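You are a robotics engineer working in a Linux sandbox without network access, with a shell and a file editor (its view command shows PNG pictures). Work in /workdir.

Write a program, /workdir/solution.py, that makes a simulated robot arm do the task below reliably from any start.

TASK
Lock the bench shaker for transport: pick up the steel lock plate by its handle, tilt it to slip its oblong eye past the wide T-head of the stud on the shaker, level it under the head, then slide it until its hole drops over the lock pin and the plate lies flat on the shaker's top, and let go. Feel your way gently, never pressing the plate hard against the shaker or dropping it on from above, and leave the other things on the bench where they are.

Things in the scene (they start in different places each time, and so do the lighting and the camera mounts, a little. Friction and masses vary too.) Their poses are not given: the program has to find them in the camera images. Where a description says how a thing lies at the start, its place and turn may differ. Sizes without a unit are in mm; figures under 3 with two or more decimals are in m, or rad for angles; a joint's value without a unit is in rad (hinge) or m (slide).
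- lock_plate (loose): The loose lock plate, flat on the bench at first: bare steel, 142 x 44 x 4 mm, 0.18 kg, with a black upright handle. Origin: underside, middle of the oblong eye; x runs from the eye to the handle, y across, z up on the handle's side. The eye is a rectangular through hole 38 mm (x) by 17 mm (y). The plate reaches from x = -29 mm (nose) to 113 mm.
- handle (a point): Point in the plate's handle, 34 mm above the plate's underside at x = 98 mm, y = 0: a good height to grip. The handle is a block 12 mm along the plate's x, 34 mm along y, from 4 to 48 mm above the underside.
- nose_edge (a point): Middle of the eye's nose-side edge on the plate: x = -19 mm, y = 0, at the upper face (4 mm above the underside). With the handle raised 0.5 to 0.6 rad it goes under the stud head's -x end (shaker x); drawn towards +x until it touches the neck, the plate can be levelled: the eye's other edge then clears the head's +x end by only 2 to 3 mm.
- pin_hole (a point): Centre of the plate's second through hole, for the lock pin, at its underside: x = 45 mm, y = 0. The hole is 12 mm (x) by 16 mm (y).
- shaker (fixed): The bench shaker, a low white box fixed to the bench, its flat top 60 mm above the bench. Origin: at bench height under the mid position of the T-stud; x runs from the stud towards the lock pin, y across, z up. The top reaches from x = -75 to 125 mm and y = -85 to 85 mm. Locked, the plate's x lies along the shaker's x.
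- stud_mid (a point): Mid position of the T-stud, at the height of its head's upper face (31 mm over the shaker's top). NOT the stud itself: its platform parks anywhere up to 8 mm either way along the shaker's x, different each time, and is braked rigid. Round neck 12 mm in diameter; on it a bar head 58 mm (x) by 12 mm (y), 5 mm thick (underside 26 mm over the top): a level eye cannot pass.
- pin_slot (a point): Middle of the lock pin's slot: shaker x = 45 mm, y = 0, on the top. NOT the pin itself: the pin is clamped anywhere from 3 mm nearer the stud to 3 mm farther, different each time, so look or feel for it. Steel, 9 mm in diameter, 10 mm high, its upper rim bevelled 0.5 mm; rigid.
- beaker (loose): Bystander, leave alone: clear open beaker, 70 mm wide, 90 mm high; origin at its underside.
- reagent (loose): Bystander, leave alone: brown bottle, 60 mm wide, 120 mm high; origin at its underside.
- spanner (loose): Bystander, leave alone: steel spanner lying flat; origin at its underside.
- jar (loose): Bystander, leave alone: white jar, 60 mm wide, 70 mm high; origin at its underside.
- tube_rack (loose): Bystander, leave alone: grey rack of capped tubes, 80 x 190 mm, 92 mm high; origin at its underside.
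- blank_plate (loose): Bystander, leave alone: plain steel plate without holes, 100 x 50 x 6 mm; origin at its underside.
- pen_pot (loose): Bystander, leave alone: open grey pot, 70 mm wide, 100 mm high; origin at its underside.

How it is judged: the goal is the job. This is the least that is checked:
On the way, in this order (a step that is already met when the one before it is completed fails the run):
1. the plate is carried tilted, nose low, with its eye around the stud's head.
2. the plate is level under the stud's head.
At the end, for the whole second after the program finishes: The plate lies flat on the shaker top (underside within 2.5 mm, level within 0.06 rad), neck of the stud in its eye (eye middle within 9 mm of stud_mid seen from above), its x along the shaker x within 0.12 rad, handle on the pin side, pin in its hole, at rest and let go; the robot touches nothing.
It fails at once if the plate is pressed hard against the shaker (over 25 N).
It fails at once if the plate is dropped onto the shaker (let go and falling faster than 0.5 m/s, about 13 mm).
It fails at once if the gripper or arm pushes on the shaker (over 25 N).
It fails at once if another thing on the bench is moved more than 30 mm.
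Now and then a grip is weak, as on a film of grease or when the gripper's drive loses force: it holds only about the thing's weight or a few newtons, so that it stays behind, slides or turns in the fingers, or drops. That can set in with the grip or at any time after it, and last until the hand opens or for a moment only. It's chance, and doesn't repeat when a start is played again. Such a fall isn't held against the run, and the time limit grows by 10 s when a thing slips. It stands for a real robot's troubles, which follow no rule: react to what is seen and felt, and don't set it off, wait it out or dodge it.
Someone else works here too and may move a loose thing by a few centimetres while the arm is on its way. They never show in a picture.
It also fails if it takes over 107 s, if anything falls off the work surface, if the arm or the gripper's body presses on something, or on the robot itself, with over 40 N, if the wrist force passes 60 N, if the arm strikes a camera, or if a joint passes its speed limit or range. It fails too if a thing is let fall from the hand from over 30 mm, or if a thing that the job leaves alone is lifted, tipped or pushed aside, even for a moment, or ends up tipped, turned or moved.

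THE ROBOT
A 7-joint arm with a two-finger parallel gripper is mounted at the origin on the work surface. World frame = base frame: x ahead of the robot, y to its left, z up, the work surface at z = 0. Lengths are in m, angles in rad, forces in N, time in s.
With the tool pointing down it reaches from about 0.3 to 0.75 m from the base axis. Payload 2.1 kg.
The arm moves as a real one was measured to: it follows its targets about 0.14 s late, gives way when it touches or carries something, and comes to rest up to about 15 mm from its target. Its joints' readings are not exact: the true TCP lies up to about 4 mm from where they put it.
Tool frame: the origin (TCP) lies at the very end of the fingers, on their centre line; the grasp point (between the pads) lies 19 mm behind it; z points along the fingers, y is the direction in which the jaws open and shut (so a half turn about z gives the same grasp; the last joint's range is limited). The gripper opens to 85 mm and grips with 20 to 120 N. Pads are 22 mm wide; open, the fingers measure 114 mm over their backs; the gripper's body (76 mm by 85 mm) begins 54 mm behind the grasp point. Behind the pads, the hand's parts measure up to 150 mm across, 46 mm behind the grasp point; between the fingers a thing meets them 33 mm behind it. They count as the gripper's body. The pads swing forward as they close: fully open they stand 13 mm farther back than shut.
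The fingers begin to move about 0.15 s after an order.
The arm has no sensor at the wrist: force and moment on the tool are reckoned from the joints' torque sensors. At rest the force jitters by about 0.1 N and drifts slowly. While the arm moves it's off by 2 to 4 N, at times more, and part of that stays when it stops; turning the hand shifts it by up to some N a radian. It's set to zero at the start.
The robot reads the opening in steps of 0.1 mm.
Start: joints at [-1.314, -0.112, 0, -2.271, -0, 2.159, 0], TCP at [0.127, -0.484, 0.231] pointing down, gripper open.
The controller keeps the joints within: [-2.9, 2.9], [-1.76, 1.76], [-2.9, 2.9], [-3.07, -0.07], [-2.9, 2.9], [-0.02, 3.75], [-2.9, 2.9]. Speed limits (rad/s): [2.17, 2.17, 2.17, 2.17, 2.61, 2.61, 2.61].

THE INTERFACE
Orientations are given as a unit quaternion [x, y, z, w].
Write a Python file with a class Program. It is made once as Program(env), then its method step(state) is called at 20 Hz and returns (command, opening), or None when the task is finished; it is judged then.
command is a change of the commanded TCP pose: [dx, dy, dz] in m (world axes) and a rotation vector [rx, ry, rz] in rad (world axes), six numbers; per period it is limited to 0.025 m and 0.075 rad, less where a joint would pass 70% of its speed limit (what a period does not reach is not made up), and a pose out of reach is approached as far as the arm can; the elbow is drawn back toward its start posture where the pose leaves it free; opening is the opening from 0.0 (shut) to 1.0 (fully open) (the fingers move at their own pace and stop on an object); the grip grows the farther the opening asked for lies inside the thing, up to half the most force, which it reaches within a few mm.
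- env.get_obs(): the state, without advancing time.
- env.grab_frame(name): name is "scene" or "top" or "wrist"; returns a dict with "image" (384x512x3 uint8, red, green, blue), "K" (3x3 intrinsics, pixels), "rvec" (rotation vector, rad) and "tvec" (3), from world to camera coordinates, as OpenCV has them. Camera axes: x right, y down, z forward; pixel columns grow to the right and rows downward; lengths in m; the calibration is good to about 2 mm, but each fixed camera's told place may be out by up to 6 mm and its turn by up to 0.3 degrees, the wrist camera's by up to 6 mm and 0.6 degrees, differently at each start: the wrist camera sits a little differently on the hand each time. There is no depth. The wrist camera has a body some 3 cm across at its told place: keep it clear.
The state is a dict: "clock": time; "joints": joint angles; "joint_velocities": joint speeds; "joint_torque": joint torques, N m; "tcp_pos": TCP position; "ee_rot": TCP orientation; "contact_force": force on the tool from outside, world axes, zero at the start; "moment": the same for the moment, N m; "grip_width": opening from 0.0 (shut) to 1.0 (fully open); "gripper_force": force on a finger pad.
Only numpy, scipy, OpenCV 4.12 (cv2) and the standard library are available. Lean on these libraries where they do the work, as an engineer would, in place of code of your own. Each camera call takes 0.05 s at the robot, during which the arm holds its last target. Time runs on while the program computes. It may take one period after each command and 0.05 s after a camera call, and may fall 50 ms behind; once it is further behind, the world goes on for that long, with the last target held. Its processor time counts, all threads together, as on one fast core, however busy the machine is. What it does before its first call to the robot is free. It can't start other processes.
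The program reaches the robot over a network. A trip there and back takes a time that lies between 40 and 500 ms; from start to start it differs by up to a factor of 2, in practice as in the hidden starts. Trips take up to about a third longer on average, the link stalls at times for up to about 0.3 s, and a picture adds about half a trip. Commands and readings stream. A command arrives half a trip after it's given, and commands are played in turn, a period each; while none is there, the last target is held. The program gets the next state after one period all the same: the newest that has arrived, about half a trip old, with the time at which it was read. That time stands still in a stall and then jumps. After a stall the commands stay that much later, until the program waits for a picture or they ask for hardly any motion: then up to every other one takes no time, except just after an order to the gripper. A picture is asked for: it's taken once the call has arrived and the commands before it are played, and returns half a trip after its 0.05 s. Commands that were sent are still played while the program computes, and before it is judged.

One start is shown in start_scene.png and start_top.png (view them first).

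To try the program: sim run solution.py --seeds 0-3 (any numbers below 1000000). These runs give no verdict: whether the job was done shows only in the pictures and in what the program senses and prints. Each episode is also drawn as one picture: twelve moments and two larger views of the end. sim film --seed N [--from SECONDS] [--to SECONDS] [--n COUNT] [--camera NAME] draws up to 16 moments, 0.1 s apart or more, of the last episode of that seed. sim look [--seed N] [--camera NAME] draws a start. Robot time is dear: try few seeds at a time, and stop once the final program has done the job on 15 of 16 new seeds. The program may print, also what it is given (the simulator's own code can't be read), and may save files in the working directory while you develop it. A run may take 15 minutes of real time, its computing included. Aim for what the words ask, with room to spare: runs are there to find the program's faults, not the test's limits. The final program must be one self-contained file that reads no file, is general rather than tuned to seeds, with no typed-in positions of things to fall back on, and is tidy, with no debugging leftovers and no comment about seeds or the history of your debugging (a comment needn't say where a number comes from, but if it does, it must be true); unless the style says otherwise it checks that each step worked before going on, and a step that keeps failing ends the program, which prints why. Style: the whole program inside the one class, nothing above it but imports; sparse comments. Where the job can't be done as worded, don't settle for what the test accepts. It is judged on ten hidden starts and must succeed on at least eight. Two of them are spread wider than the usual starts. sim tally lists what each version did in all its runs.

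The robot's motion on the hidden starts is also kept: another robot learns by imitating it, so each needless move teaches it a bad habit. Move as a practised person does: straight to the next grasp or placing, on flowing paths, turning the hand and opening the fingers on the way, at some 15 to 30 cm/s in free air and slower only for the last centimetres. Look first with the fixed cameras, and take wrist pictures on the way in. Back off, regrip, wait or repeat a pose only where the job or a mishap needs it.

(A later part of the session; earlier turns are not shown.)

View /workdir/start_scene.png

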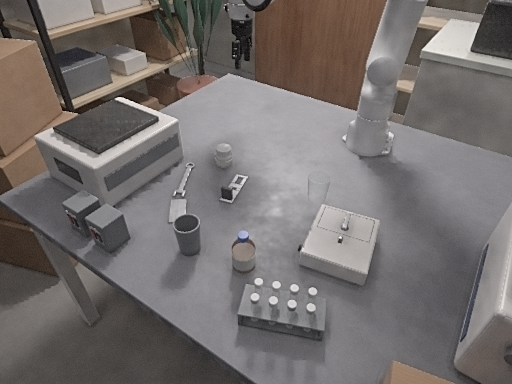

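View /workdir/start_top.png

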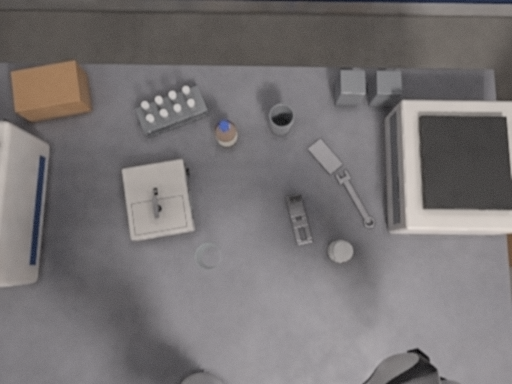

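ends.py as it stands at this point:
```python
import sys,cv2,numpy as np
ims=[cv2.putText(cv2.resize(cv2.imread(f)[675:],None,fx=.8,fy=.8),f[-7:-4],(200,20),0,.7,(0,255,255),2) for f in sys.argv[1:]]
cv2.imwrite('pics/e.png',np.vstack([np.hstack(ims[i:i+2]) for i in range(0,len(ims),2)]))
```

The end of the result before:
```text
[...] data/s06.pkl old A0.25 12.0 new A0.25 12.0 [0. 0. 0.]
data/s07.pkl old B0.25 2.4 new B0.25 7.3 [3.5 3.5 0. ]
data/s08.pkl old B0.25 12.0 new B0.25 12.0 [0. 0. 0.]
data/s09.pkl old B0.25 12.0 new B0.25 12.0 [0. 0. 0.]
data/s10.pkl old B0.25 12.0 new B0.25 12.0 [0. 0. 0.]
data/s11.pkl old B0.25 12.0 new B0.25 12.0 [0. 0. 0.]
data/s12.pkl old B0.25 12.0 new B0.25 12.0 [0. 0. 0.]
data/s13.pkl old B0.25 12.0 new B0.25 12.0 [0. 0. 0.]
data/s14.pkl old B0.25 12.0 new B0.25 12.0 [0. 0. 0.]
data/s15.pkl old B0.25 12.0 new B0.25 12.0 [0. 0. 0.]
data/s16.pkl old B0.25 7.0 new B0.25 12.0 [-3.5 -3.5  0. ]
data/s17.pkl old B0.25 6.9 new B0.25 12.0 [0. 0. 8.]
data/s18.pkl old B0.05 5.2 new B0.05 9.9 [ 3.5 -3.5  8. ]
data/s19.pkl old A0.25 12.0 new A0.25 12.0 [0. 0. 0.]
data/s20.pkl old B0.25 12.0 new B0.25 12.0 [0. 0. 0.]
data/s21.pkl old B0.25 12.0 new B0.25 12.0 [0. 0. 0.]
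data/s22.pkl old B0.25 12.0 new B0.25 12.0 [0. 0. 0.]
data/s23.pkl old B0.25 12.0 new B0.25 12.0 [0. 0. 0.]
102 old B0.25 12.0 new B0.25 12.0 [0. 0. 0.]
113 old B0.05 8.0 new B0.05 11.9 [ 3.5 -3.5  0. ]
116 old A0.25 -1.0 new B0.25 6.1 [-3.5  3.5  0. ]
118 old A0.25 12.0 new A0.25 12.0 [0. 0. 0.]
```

```bash
cd /workdir; awk 'length>120' solution.py; sim run solution.py --seeds 116,0,7,18 | tee -a final.log | grep -v drawn; sim tally | tail -1
```

```text
seed 116: ran (24.62 s, 0.69 s of it while the program computed)
  peaks (forces smoothed over 0.04 s; joint_speed as a share of its limit): {'wrist_N': 7.09, 'joint_speed': 0.46}
  printed:
    The shaker is locked.
seed 0: ran (20.51 s, 0.74 s of it while the program computed)
  peaks (forces smoothed over 0.04 s; joint_speed as a share of its limit): {'wrist_N': 6.51, 'joint_speed': 0.49}
  printed:
    The shaker is locked.
seed 7: ran (25.27 s, 0.6 s of it while the program computed)
  peaks (forces smoothed over 0.04 s; joint_speed as a share of its limit): {'wrist_N': 5.66, 'joint_speed': 0.45}
  printed:
    The shaker is locked.
seed 18: ran (23.24 s, 0.76 s of it while the program computed)
  peaks (forces smoothed over 0.04 s; joint_speed as a share of its limit): {'wrist_N': 7.18, 'joint_speed': 0.47}; upsets: ['lock_plate was moved 35 mm at 4.0 s']
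  printed:
    The shaker is locked.
4 run
version 19, solution.py as it stands: 4 runs, on seeds 0,7,18,116; peak wrist force 7 N, highest fall 0 mm, largest shift of a thing to be left alone 0 mm
```

```bash
cd /workdir; sed -n 1,300p solution.py; grep -n '#' solution.py | sed -n 12,40p
```

```text
import itertools

import cv2
import numpy as np
from numpy.linalg import inv, norm
from scipy import ndimage
from scipy.interpolate import BSpline, PchipInterpolator
from scipy.spatial.transform import Rotation


class Program:
    """Locks the bench shaker with the lock plate.

    Poses are 4x4 matrices. The stud frame lies on the shaker's top, under the stud's neck.
    self.plate is where the plate last lay; self.held is its pose in the hand, or None.
    """

    class Mishap(Exception):
        """A step did not work out."""

    DT, TRIES, SAME_MISHAPS, LAST_TRY = 0.05, 8, 4, 90

    NOSE = np.array([-0.019, 0, 0.004])
    HEEL = np.array([0.019, 0, 0.004])
    HOLE = np.array([0.045, 0, 0])
    HANDLE = np.array([0.098, 0, 0.034])
    TOP, HEAD_UNDER, PIN_HIGH, NECK = 0.060, 0.026, 0.010, 0.006
    TILT, ENTRY, CRUISE, WEIGHT = 0.53, -0.036, 0.175, 1.77
    DRAW = (4, 0, 2)  # N: keeps the nose edge in the corner between neck and head
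    FREE, HOOKED, UNDER, SEATED = range(4)
    # Ways to lie on the stud or the pin: height of the eye and tilt.
    PERCHES = [(0.017, -0.15), (0.004, 0.14), (0.027, 0.25), (0.031, 0), (0.042, -0.36), (0.02, 0.55)]

    # Jaws along the plate keep it from tipping; the lean keeps the wrist off its singularity at the stud.
    # Turn about the handle, lean, width gripped, liking:
    GRASPS = [(np.pi / 2, (-0.25, 0, 0), 0.012, 0.006), (np.pi / 2, (-0.05, 0, 0), 0.012, 0.001),
              (0, (0, 0.25, 0), 0.034, 0), (0, (0, 0.05, 0), 0.034, -0.004)]
    # The hand's outline in mm: half thickness, half width, distance behind the fingertips.
    HAND = [(12, 33, 0), (16, 47, 50), (20, 52, 62), (20, 57, 72), (20, 63, 84), (20, 66, 95), (20, 66, 108),
            (38, 22, 73), (22, 43, 73), (38, 22, 90), (38, 22, 110)]
    DODGES = np.array(list(itertools.product((0, -0.0035, 0.0035), (0, -0.0035, 0.0035), (0, 0.008))))
    CAMERA_PLACE, CAMERA_PITCH, STROKE = (-0.0764, 0.0011, -0.1414), 0.3069, 0.085
    HAND_IN_PICTURE = np.array([(0, 350), (135, 262), (380, 262), (512, 350), (512, 384), (0, 384)], np.int32)

    # The arm: links (a, d, quarter twists), then stiffness, friction and bias fitted to logged motion.
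    LINKS = [(0, 0.333, 0), (0, 0, -1), (0, 0.316, 1), (0.0825, 0, 1), (-0.0825, 0.384, -1), (0, 0, 1), (0.088, 0, 1)]
    TOOL, SPRING_BACK, SAG = 0.2804, 0.16, 1.6
    HAND_STIFFNESS = np.array([380, 380, 380, 17, 17, 17])
    JOINT_STIFFNESS = np.array([40, 23, 56, 19, 36, 27, 9.3])
    FRICTION = np.array([0.77, 1.24, 0.8, 0.73, 1.07, 0.53, 0.4])
    TORQUE_BIAS = np.array([0, 0.25, -0.4, 0.17, 0.18, 0.08, -0.11])
    ELBOW_PULL = np.array([0, 1, 1, 1, 1, 1, 0]) * 0.03

    STEP, LINE, GROOVE = range(3)

    def __init__(self, env):
        cv2.setNumThreads(1)
        self.env = env
        self.script = self.job()
        rims = [self.box(-29, 113, 22), self.box(-19, 19, 8.5)[::-1], self.box(39, 51, 8)[::-1]]
        grooves = [self.edges([(x, 10 * side), (x, 21 * side)], 4, 4, self.GROOVE)
                   for x in (-19, 19, 39, 51) for side in (-1, 1)]
        self.plate_edges = np.vstack([self.edges(r, z, 2.5, wall=z == 0) for r in rims for z in (4, 0)] + grooves)
        self.resting_edges = np.vstack([self.plate_edges, self.edges(self.box(92, 104, 17), 48, 2.5)])
        self.plate_sketch = np.vstack([self.edges(r, 0, 7) for r in rims])
        self.shaker_sketch = self.edges(self.box(-98, 98, 83), 0, 12)
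        # The seam around the stud's platform moves with the stud and stays in view beside the plate.
        self.seam_edges = self.edges(self.box(-60, 26, 70), 0, 3, self.LINE)
        self.hand = np.array([(x * i, y * j, -z) for x, y, z in self.HAND
                              for i in (-1, 0, 1) for j in (-1, 0, 1)]) / 1000
        self.slide, self.push = np.zeros(7), np.zeros(6)
        self.opening, self.setting_down = 1.0, False
        self.state = self.home = self.joints = self.target = self.sent = self.rest_force = None
        self.plate = self.stud = self.vessels = None
        self.grasp = self.dodge = self.width = self.held = self.gripped = self.last_held = None

    def step(self, state):
        self.state = state
        return next(self.script, None)

    # ---------------------------------------------------------------- the job

    def job(self):
        self.home = self.joints = np.array(self.state["joints"])
        self.target = self.sent = self.tool()
        mishaps = []
        while len(mishaps) < self.TRIES and self.state["clock"] < self.LAST_TRY:
            try:
                if self.stud is None:
                    self.survey()
                elif self.held is not None:
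                    yield from self.recover()
                if self.held is None:
                    yield from self.pick()
                yield from self.lock(afresh=len(mishaps) > 1 and mishaps[-1] == mishaps[-2])
                print("The shaker is locked.")
                return
            except self.Mishap as mishap:
                mishaps.append(str(mishap))
                print(f"Try {len(mishaps)}, at {self.state['clock']:.1f} s: {mishap}.")
                if mishaps.count(mishaps[-1]) == self.SAME_MISHAPS:
                    break
        print(f"Giving up, the shaker is not locked: {mishaps[-1]}.")

    def survey(self):
        top, scene = self.picture("top"), self.picture("scene")
        self.plate = self.find_plate(top, scene)
        self.vessels = self.find_vessels(top)
        self.stud = self.find_shaker(top)

    def lock(self, afresh):
        stage = self.stage(self.felt())
        if stage == self.FREE or (stage == self.HOOKED and afresh):
            yield from self.carry()
            yield from self.thread()
        if stage <= self.HOOKED:
            yield from self.hook()
            yield from self.level()
        if stage <= self.UNDER:
            yield from self.seat()
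        yield from self.release()
        yield from self.move([self.lifted(self.target, 0.065)], 0.15)
        self.find_plate_below(self.picture("wrist"))
        if self.stage(inv(self.stud) @ self.plate) != self.SEATED:
            raise self.Mishap("the plate does not lie locked")

    def pick(self):
        yield from self.line_up()
        # The camera's and the joints' ideas of the height both err: a flat plate is taken between them.
        doubt = self.under(self.plate)[2, 3] - self.plate[2, 3]
        rise = 0.6 * doubt * (abs(doubt) < 0.012)
        height = self.away()[0][2] - rise
        path = [self.over(rise + share * height) for share in (1, 0.8, 0)]
        if self.clearance(self.apply(path[-1], self.hand)) > 0.025 and self.plate[2, 3] < 0.01:
            yield from self.move(path, 0.12)
        else:
            yield from self.feel_down(path)
        self.opening = 0.0
        yield from self.wait(2, lambda: self.state["grip_width"] * self.STROKE < self.width + 0.001)
        yield from self.wait(0.3, self.firm)
        handle = self.pose(self.HANDLE)
        offset = (inv(self.tool()) @ self.plate @ handle - inv(self.grasp) @ handle)[:3, 3]
        if abs(self.state["grip_width"] * self.STROKE - self.width) > 0.003 or norm(offset) > 0.017 + norm(self.dodge):
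            yield from self.release()
            yield from self.move([self.over(0.08)], 0.15)
            raise self.Mishap("the fingers missed the handle")
        if not self.firm():
            yield from self.release()
            raise self.Mishap("the grip is weak")
        self.held = self.gripped = self.pose(offset * (1, 0, 1)) @ inv(self.grasp)

    def feel_down(self, path):
        """Reaches for a handle on or beside the shaker, slowly enough to stop at a touch."""
        def touched():
            return norm(self.state["contact_force"] - force) > 8

        force = np.array(self.state["contact_force"])
        yield from self.move(path, 0.035, until=touched)
        yield from self.wait(0.5, touched)
        if touched():
            yield from self.move([self.over(0.08)], 0.15)
            raise self.Mishap("the way to the handle is blocked")

    def line_up(self):
        """Brings the open hand over the handle and finds the plate from there."""
        if self.grasp is None:
            self.choose_grasp()
        for attempt in range(3):
            self.opening = (self.width + 0.023) / self.STROKE
            if not self.lined_up():
                yield from self.travel(self.over(0.07), self.CRUISE)
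            expected = self.over(0)
            try:
                self.find_plate_below(self.picture("wrist"))
            except self.Mishap:
                if attempt:
                    raise
                yield from self.search()
                self.choose_grasp()
                continue
            moved = self.difference(self.over(0), expected)
            if norm(moved[:2]) > 0.015 or norm(moved[3:]) > 0.2:
                self.choose_grasp()
            if self.lined_up():
                return
        raise self.Mishap("the plate cannot be pinned down")

    def over(self, height):
        """The grasp, backed off along the handle."""
        return self.plate @ self.pose(self.dodge + (0, 0, height)) @ self.grasp

    def away(self):
        """Where the hand is sent, from the grasp: offset in the plate's axes, and rotation vector."""
        change = self.difference(self.target, self.over(0))
        return change[:3] @ self.plate[:3, :3], change[3:] @ self.plate[:3, :3]

    def lined_up(self):
        offset, turn = self.away()
        slack = 1 if offset[2] > 0.055 else 0.2
        above = norm(offset[:2]) < 0.05 * slack and offset[2] < 0.16
        return above and norm(turn[:2]) < 0.12 and abs(turn[2]) < 0.5 * slack

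    def choose_grasp(self):
        """Takes the grasp that leaves room for the hand, the elbow and the last joint."""
        options = []
        for turn, lean, width, liking in self.GRASPS:
            fingers = self.pose((0, 0, -0.019), (0, 0, turn)) @ self.pose(turn=(np.pi, 0, 0))
            grasp = self.pose(self.HANDLE, lean) @ fingers
            hand = self.apply(grasp, self.hand + np.sign(self.hand) * (0, 0.3 * (width - 0.012), 0))
            rooms = [self.room(self.apply(self.plate, hand + dodge)) - 0.15 * norm(dodge) for dodge in self.DODGES]
            joints = self.joints
            for point in np.linspace(self.coordinates(self.target), self.coordinates(self.plate @ grasp), 12):
                joints = self.solve(joints, self.placed(point))[0]
            turning = abs(joints[6] - self.joints[6]) + (joints[6] + turn / 2) ** 2
            strain = max(0, abs(joints[6]) - 2.3) + max(0, joints[3] + 1.0)
            liking += 0.007 * np.array_equal(grasp, self.grasp)
            merit = max(rooms) + liking - 0.001 * turning - 0.2 * strain ** 2
            options.append((merit, grasp, self.DODGES[np.argmax(rooms)], width))
        _, self.grasp, self.dodge, self.width = max(options, key=lambda option: option[0])

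    def room(self, points):
        """The gap between the points and the vessels or the shaker, as far as it matters."""
        spine = self.apply(self.plate, np.linspace(self.NOSE, self.HANDLE, 6))[:, :2]
        gaps = [np.maximum(norm(points[:, :2] - place, axis=1) - radius, points[:, 2] - height)
                for place, radius, height in self.vessels if norm(spine - place, axis=1).min() > 0.045]
        return min(np.min(gaps, initial=0.012), self.clearance(points))

    def clearance(self, points):
        """How far the nearest of the points is from the shaker's box."""
        return (abs(self.apply(inv(self.stud), points) - (0.025, 0, -0.03)) - (0.1, 0.085, 0.03)).max(1).min()

    def travel(self, goal, height):
        """Goes to the goal, up and over the things on the bench if it is far."""
        far = norm(self.difference(goal, self.target) * (1, 1, 0, 0, 0, 0.1)) > 0.04
        level = max(height, goal[2, 3] + 0.04) if far else max(goal[2, 3], self.target[2, 3])
        climb = level - self.target[2, 3]
        path = [self.lifted(self.target, share * climb) for share in (0.75, 1) if climb > 0.02]
        yield from self.move(path + [self.lifted(goal, level - goal[2, 3]), goal], 0.28 if far else 0.15)

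    def carry(self):
        felt = self.felt()
        x, y, z = self.apply(felt, self.NOSE)
        if abs(y) < 0.012 and -0.04 < x < 0 and z < 0.03:
            unhooked = self.stud @ self.pose((self.ENTRY - 0.003 - x, 0, -0.002)) @ felt
            yield from self.move([unhooked @ inv(self.held)], 0.04)
        hover = self.holding(self.ENTRY, 0.058, self.TILT)
        if norm(self.difference(hover, self.target)[:2]) < 0.1:
            yield from self.move([self.lifted(self.target, max(0.05 - z, 0)), hover], 0.15)
        else:
            yield from self.travel(hover, self.CRUISE)
        yield from self.wait(0.15)
        self.look(wide=True)
        self.rest_force = np.array(self.state["contact_force"])
        # What the arm is off by here, it would be off by at the stud as well.
        nose = self.held @ self.pose(self.NOSE)
        error = self.difference(self.tool() @ nose, self.target @ nose)
        self.sent = self.shifted(self.sent, error * (0.5, 0.9, 0, 0, 0, 0))

    def thread(self):
        path = [(self.ENTRY, 0.046), (self.ENTRY, 0.036), (self.ENTRY, 0.021), (-0.028, 0.021), (-0.012, 0.0235)]
        yield from self.move([self.holding(x, z, self.TILT) for x, z in path], 0.05)

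    def hook(self):
        yield from self.move([self.against_neck(self.TILT)], 0.03, push=self.DRAW)
        seen = self.look()
        x, _, z = self.apply(seen, self.NOSE)
        if self.stage(seen) != self.HOOKED or x < -0.0125 or z < 0.019:
            raise self.Mishap("the eye is not hooked against the neck")

    def level(self):
        path = [self.against_neck(tilt) for tilt in np.linspace(self.TILT, 0, 5)[1:]]
        yield from self.move(path, 0.06, push=self.DRAW)
        if self.stage(self.look()) < self.UNDER:
            raise self.Mishap("the plate did not pass under the head")

    def seat(self):
        def stopped():
            felt, aim = self.felt(), inv(self.stud) @ self.target @ self.held
            return self.apply(felt, self.HOLE)[2] < 0.0055 or felt[0, 3] - aim[0, 3] > 0.017

        x, _, z = self.apply(self.felt(), self.NOSE)
        on_pin, start = self.PIN_HIGH + 0.003, -self.NECK - 0.001
        if z < on_pin + 0.006:
            yield from self.move([self.holding(x, 0.022, 0), self.holding(start, 0.02, 0)], 0.04)
        yield from self.move([self.holding(start, on_pin, 0)], 0.03, push=(0, 0, -1), at=self.HOLE)
        yield from self.move([self.holding(-0.04, on_pin, 0)], 0.012, push=(0, 0, -2.5), at=self.HOLE, until=stopped)
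        x = self.apply(self.felt(), self.NOSE)[0]
        yield from self.move([self.holding(x, 0.003, 0)], 0.03, push=(0, 0, -2), at=self.HOLE)
        if self.stage(self.look()) != self.SEATED:
            raise self.Mishap("the hole did not drop over the pin")

    def release(self):
        if self.held is not None:
            self.plate = self.tool() @ self.held
        self.held, self.rest_force, self.push = None, None, np.zeros(6)
        self.opening = (self.width + 0.023) / self.STROKE
        yield from self.wait(0.35)

    def holding(self, x, z, tilt):
        """Tool pose that puts the eye's nose edge at (x, 0, z) in the stud frame."""
380:                # Held across, a slipping plate swings nose down: it lands on its nose and is laid flat about it.
408:    # ---------------------------------------------------------------- motion
469:        # The controller would drop whatever exceeds its limits; held back here, it is made up later.
496:    # ---------------------------------------------------------------- finding things
548:                seen_at, cylinders = 0.07, [(0.03, 0.095), (0.018, 0.12)]  # bottle
550:                seen_at, cylinders = 0.06, [(0.03, 0.07)]  # jar
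552:                seen_at, cylinders = 0.095, [(0.036, 0.1)]  # pot or beaker
618:            # Two of the seam's sides fit at any distance; all of them only at the right one.
745:    # ---------------------------------------------------------------- geometry
```

```bash
cd /workdir; sed -i 's|^    DODGES = |    # Shifts of the grip on the handle that make way for something standing close.\n    DODGES = |' solution.py; sim run solution.py --seeds 200-207 | tee -a final.log | tee l8.log | grep -v drawn; python3 ends.py $(grep -o '/workdir/pics/film[^ ]*png' l8.log); sim tally | tail -1
```

View /workdir/pics/e.png

```text
seed 200: ran (22.52 s, 0.67 s of it while the program computed)
  peaks (forces smoothed over 0.04 s; joint_speed as a share of its limit): {'wrist_N': 6.47, 'joint_speed': 0.28}
  printed:
    The shaker is locked.
seed 201: ran (21.33 s, 0.63 s of it while the program computed)
  peaks (forces smoothed over 0.04 s; joint_speed as a share of its limit): {'wrist_N': 6.95, 'joint_speed': 0.28}
  printed:
    Try 1, at 7.5 s: the grip has gone weak.
    The shaker is locked.
seed 202: ran (23.18 s, 0.58 s of it while the program computed)
  peaks (forces smoothed over 0.04 s; joint_speed as a share of its limit): {'wrist_N': 7.15, 'joint_speed': 0.37}
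  printed:
    The shaker is locked.
seed 203: ran (22.91 s, 0.78 s of it while the program computed)
  peaks (forces smoothed over 0.04 s; joint_speed as a share of its limit): {'wrist_N': 7.25, 'joint_speed': 0.45}; upsets: ['lock_plate was moved 23 mm at 3.8 s']
  printed:
    The shaker is locked.
seed 204: ran (21.59 s, 0.62 s of it while the program computed)
  peaks (forces smoothed over 0.04 s; joint_speed as a share of its limit): {'wrist_N': 5.82, 'joint_speed': 0.45}
  printed:
    The shaker is locked.
seed 205: ran (20.99 s, 0.6 s of it while the program computed)
  peaks (forces smoothed over 0.04 s; joint_speed as a share of its limit): {'wrist_N': 6.63, 'joint_speed': 0.3}; upsets: ['lock_plate was moved 21 mm at 3.8 s']
  printed:
    The shaker is locked.
seed 206: ran (25.16 s, 0.6 s of it while the program computed)
  peaks (forces smoothed over 0.04 s; joint_speed as a share of its limit): {'wrist_N': 6.4, 'joint_speed': 0.45}; upsets: ['lock_plate was moved 22 mm at 4.6 s']
  printed:
    The shaker is locked.
seed 207: ran (21.67 s, 0.58 s of it while the program computed)
  peaks (forces smoothed over 0.04 s; joint_speed as a share of its limit): {'wrist_N': 7.21, 'joint_speed': 0.33}; upsets: ['lock_plate was moved 16 mm at 3.1 s']
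  printed:
    The shaker is locked.
8 run
version 20, solution.py as it stands: 8 runs, on seeds 200-207; peak wrist force 7 N, highest fall 0 mm, largest shift of a thing to be left alone 0 mm
```

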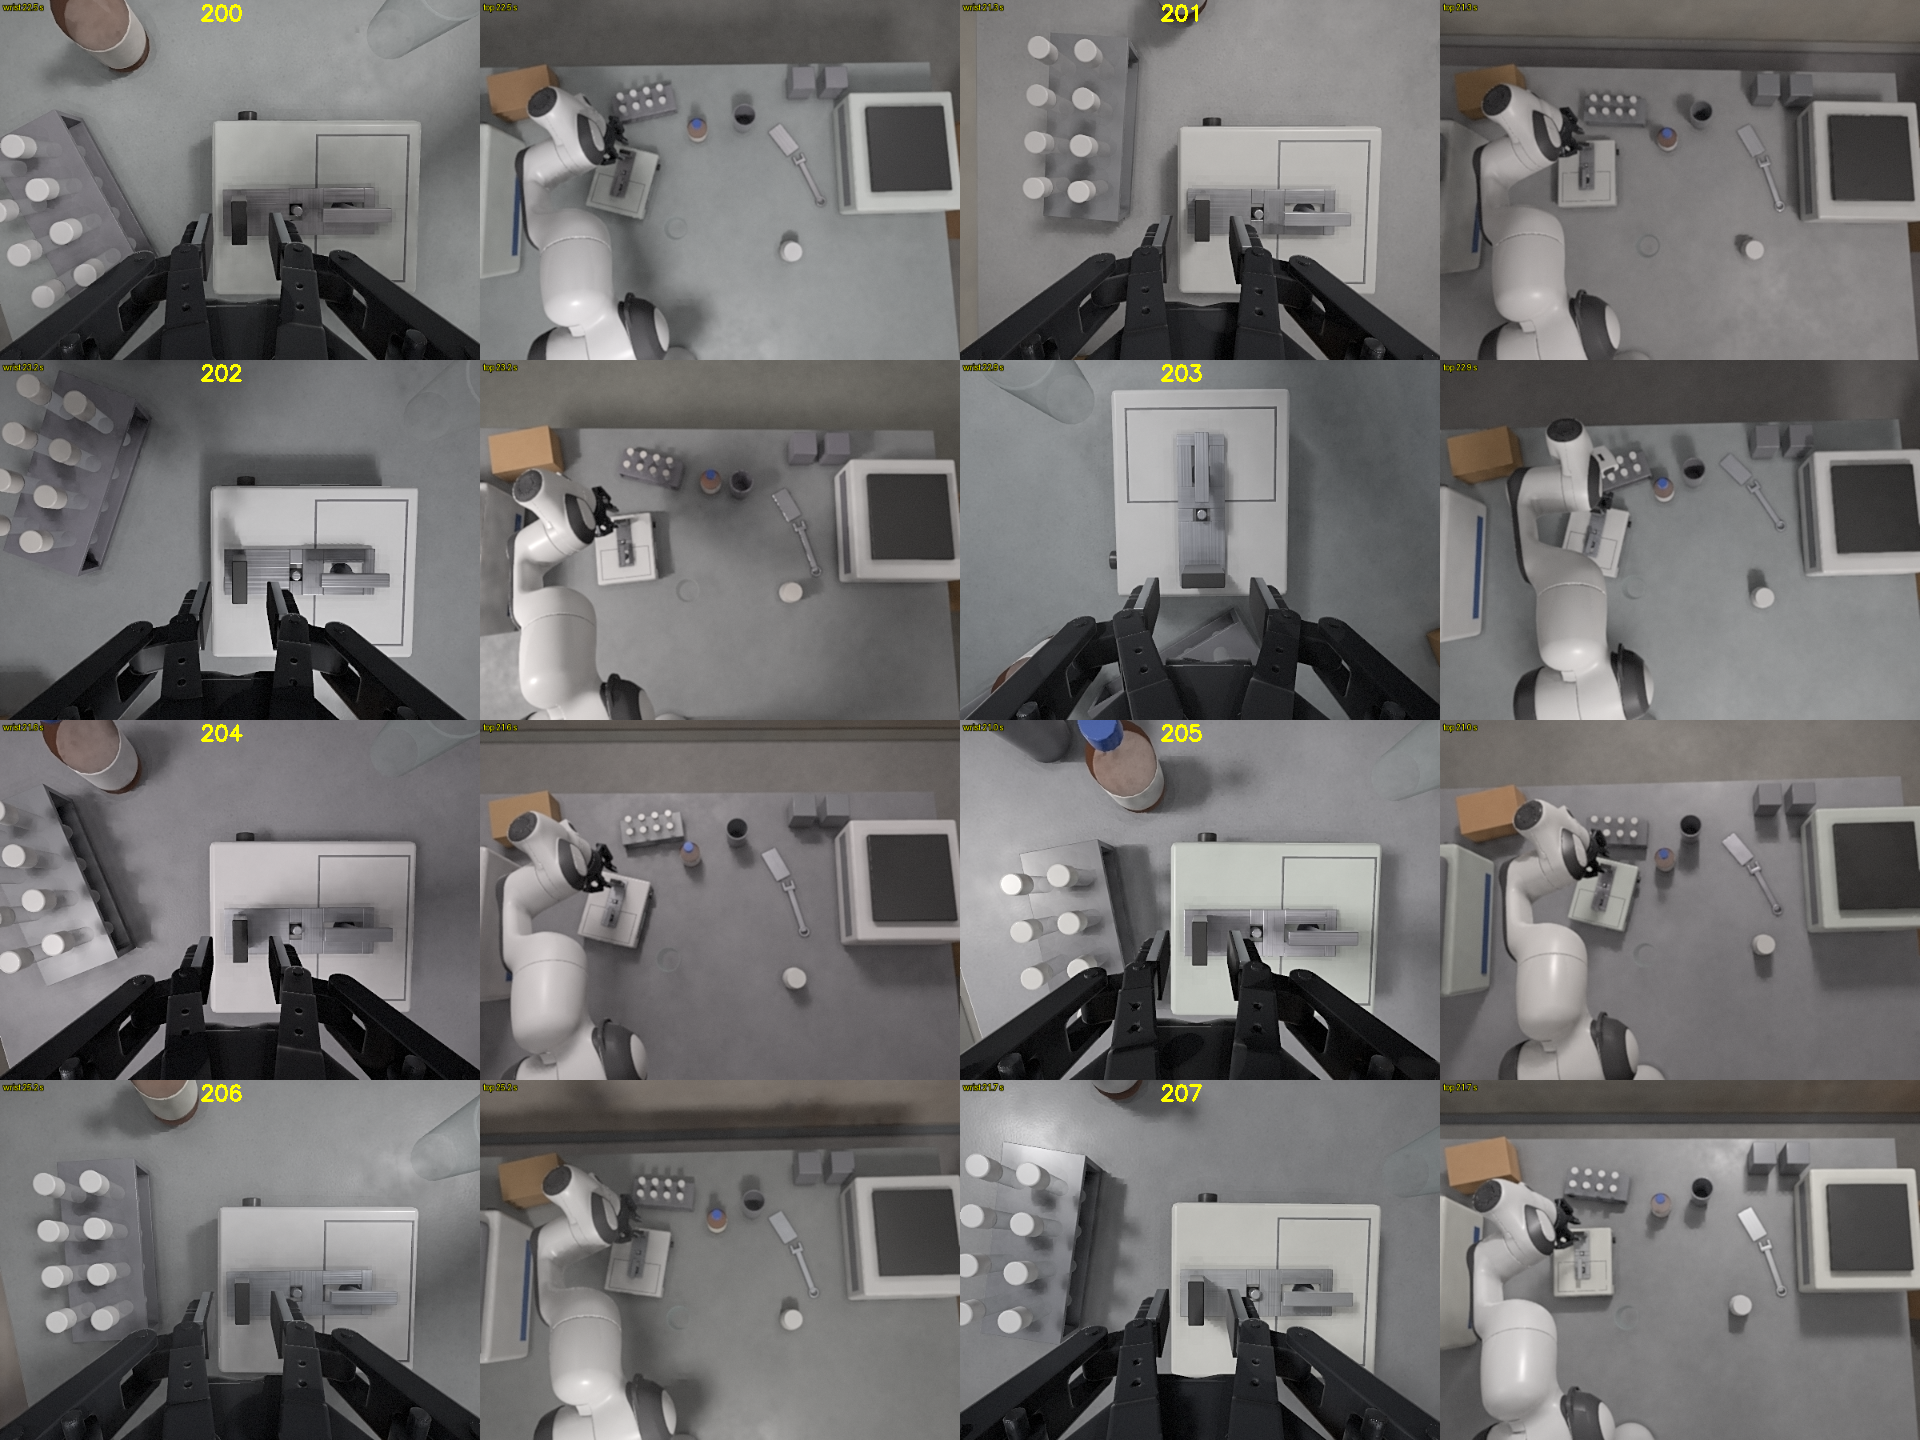

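```bash
cd /workdir; sim run solution.py --seeds 208-215 | tee -a final.log | tee l8.log | grep -v drawn; python3 ends.py $(grep -o '/workdir/pics/film[^ ]*png' l8.log); sim tally | tail -11
```

View /workdir/pics/e.png

```text
seed 208: ran (21.66 s, 0.71 s of it while the program computed)
  peaks (forces smoothed over 0.04 s; joint_speed as a share of its limit): {'wrist_N': 6.57, 'joint_speed': 0.43}
  printed:
    The shaker is locked.
seed 209: ran (23.64 s, 0.72 s of it while the program computed)
  peaks (forces smoothed over 0.04 s; joint_speed as a share of its limit): {'wrist_N': 6.41, 'joint_speed': 0.29}
  printed:
    The shaker is locked.
seed 210: ran (23.85 s, 0.68 s of it while the program computed)
  peaks (forces smoothed over 0.04 s; joint_speed as a share of its limit): {'wrist_N': 7.01, 'joint_speed': 0.36}; upsets: ['lock_plate was moved 23 mm at 4.0 s']
  printed:
    The shaker is locked.
seed 211: ran (21.51 s, 0.72 s of it while the program computed)
  peaks (forces smoothed over 0.04 s; joint_speed as a share of its limit): {'wrist_N': 7.08, 'joint_speed': 0.34}; upsets: ['lock_plate was moved 22 mm at 3.4 s']
  printed:
    The shaker is locked.
seed 212: ran (23.07 s, 0.57 s of it while the program computed)
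  peaks (forces smoothed over 0.04 s; joint_speed as a share of its limit): {'wrist_N': 6.01, 'joint_speed': 0.43}
  printed:
    The shaker is locked.
seed 213: ran (24.92 s, 0.55 s of it while the program computed)
  peaks (forces smoothed over 0.04 s; joint_speed as a share of its limit): {'wrist_N': 6.92, 'joint_speed': 0.41}
  printed:
    The shaker is locked.
seed 214: ran (23.72 s, 0.58 s of it while the program computed)
  peaks (forces smoothed over 0.04 s; joint_speed as a share of its limit): {'wrist_N': 6.97, 'joint_speed': 0.46}; upsets: ['lock_plate was moved 24 mm at 3.8 s']
  printed:
    The shaker is locked.
seed 215: ran (22.06 s, 0.57 s of it while the program computed)
  peaks (forces smoothed over 0.04 s; joint_speed as a share of its limit): {'wrist_N': 6.24, 'joint_speed': 0.42}; upsets: ['lock_plate was moved 25 mm at 3.6 s']
  printed:
    The shaker is locked.
8 run
version 10, dev.py: 6 runs, on seeds 2-3,6,9-10,19; peak wrist force 39 N, highest fall 137 mm, largest shift of a thing to be left alone 0 mm
version 11, solution.py: 8 runs, on seeds 100-107; peak wrist force 8 N, highest fall 0 mm, largest shift of a thing to be left alone 0 mm
version 12, dev.py: 2 runs, on seeds 102; peak wrist force 8 N, highest fall 0 mm, largest shift of a thing to be left alone 0 mm
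version 13, dev.py: 1 runs, on seeds 102; peak wrist force 7 N, highest fall 0 mm, largest shift of a thing to be left alone 0 mm
version 14, solution.py: 16 runs, on seeds 108-123; peak wrist force 8 N, highest fall 0 mm, largest shift of a thing to be left alone 5 mm
version 15, dev.py: 1 runs, on seeds 116; peak wrist force 5 N, highest fall 0 mm, largest shift of a thing to be left alone 5 mm
version 16, dev.py: 1 runs, on seeds 118; peak wrist force 5 N, highest fall 0 mm, largest shift of a thing to be left alone 0 mm
version 17, dev.py: 1 runs, on seeds 113; peak wrist force 4 N, highest fall 0 mm, largest shift of a thing to be left alone 0 mm
version 18, dev.py: 1 runs, on seeds 116; peak wrist force 5 N, highest fall 0 mm, largest shift of a thing to be left alone 5 mm
version 19, solution.py: 4 runs, on seeds 0,7,18,116; peak wrist force 7 N, highest fall 0 mm, largest shift of a thing to be left alone 0 mm
version 20, solution.py as it stands: 16 runs, on seeds 200-215; peak wrist force 7 N, highest fall 0 mm, largest shift of a thing to be left alone 0 mm
```

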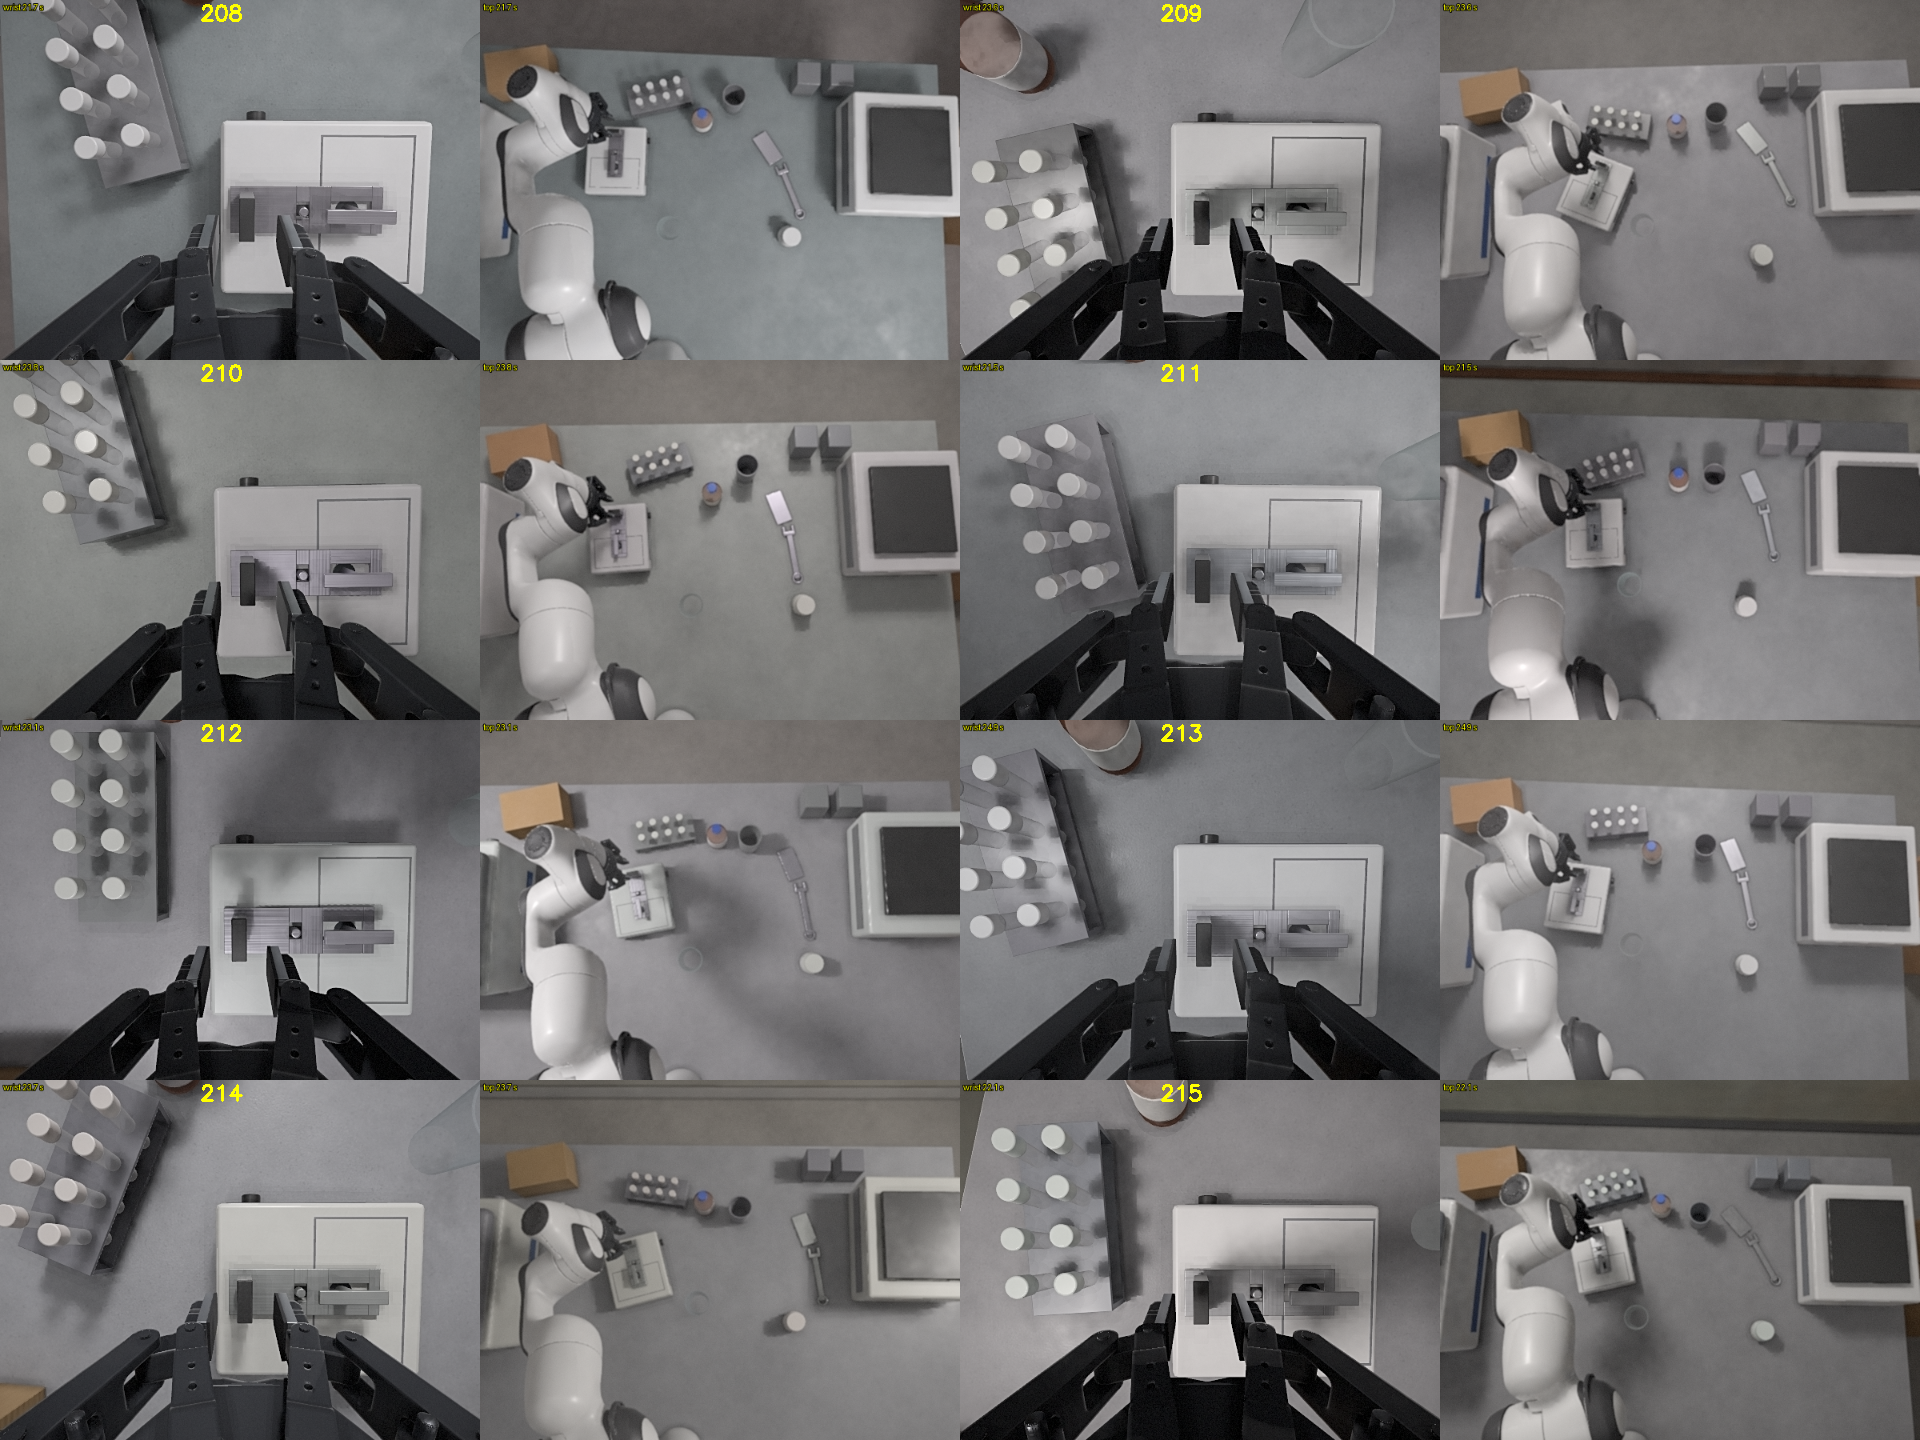

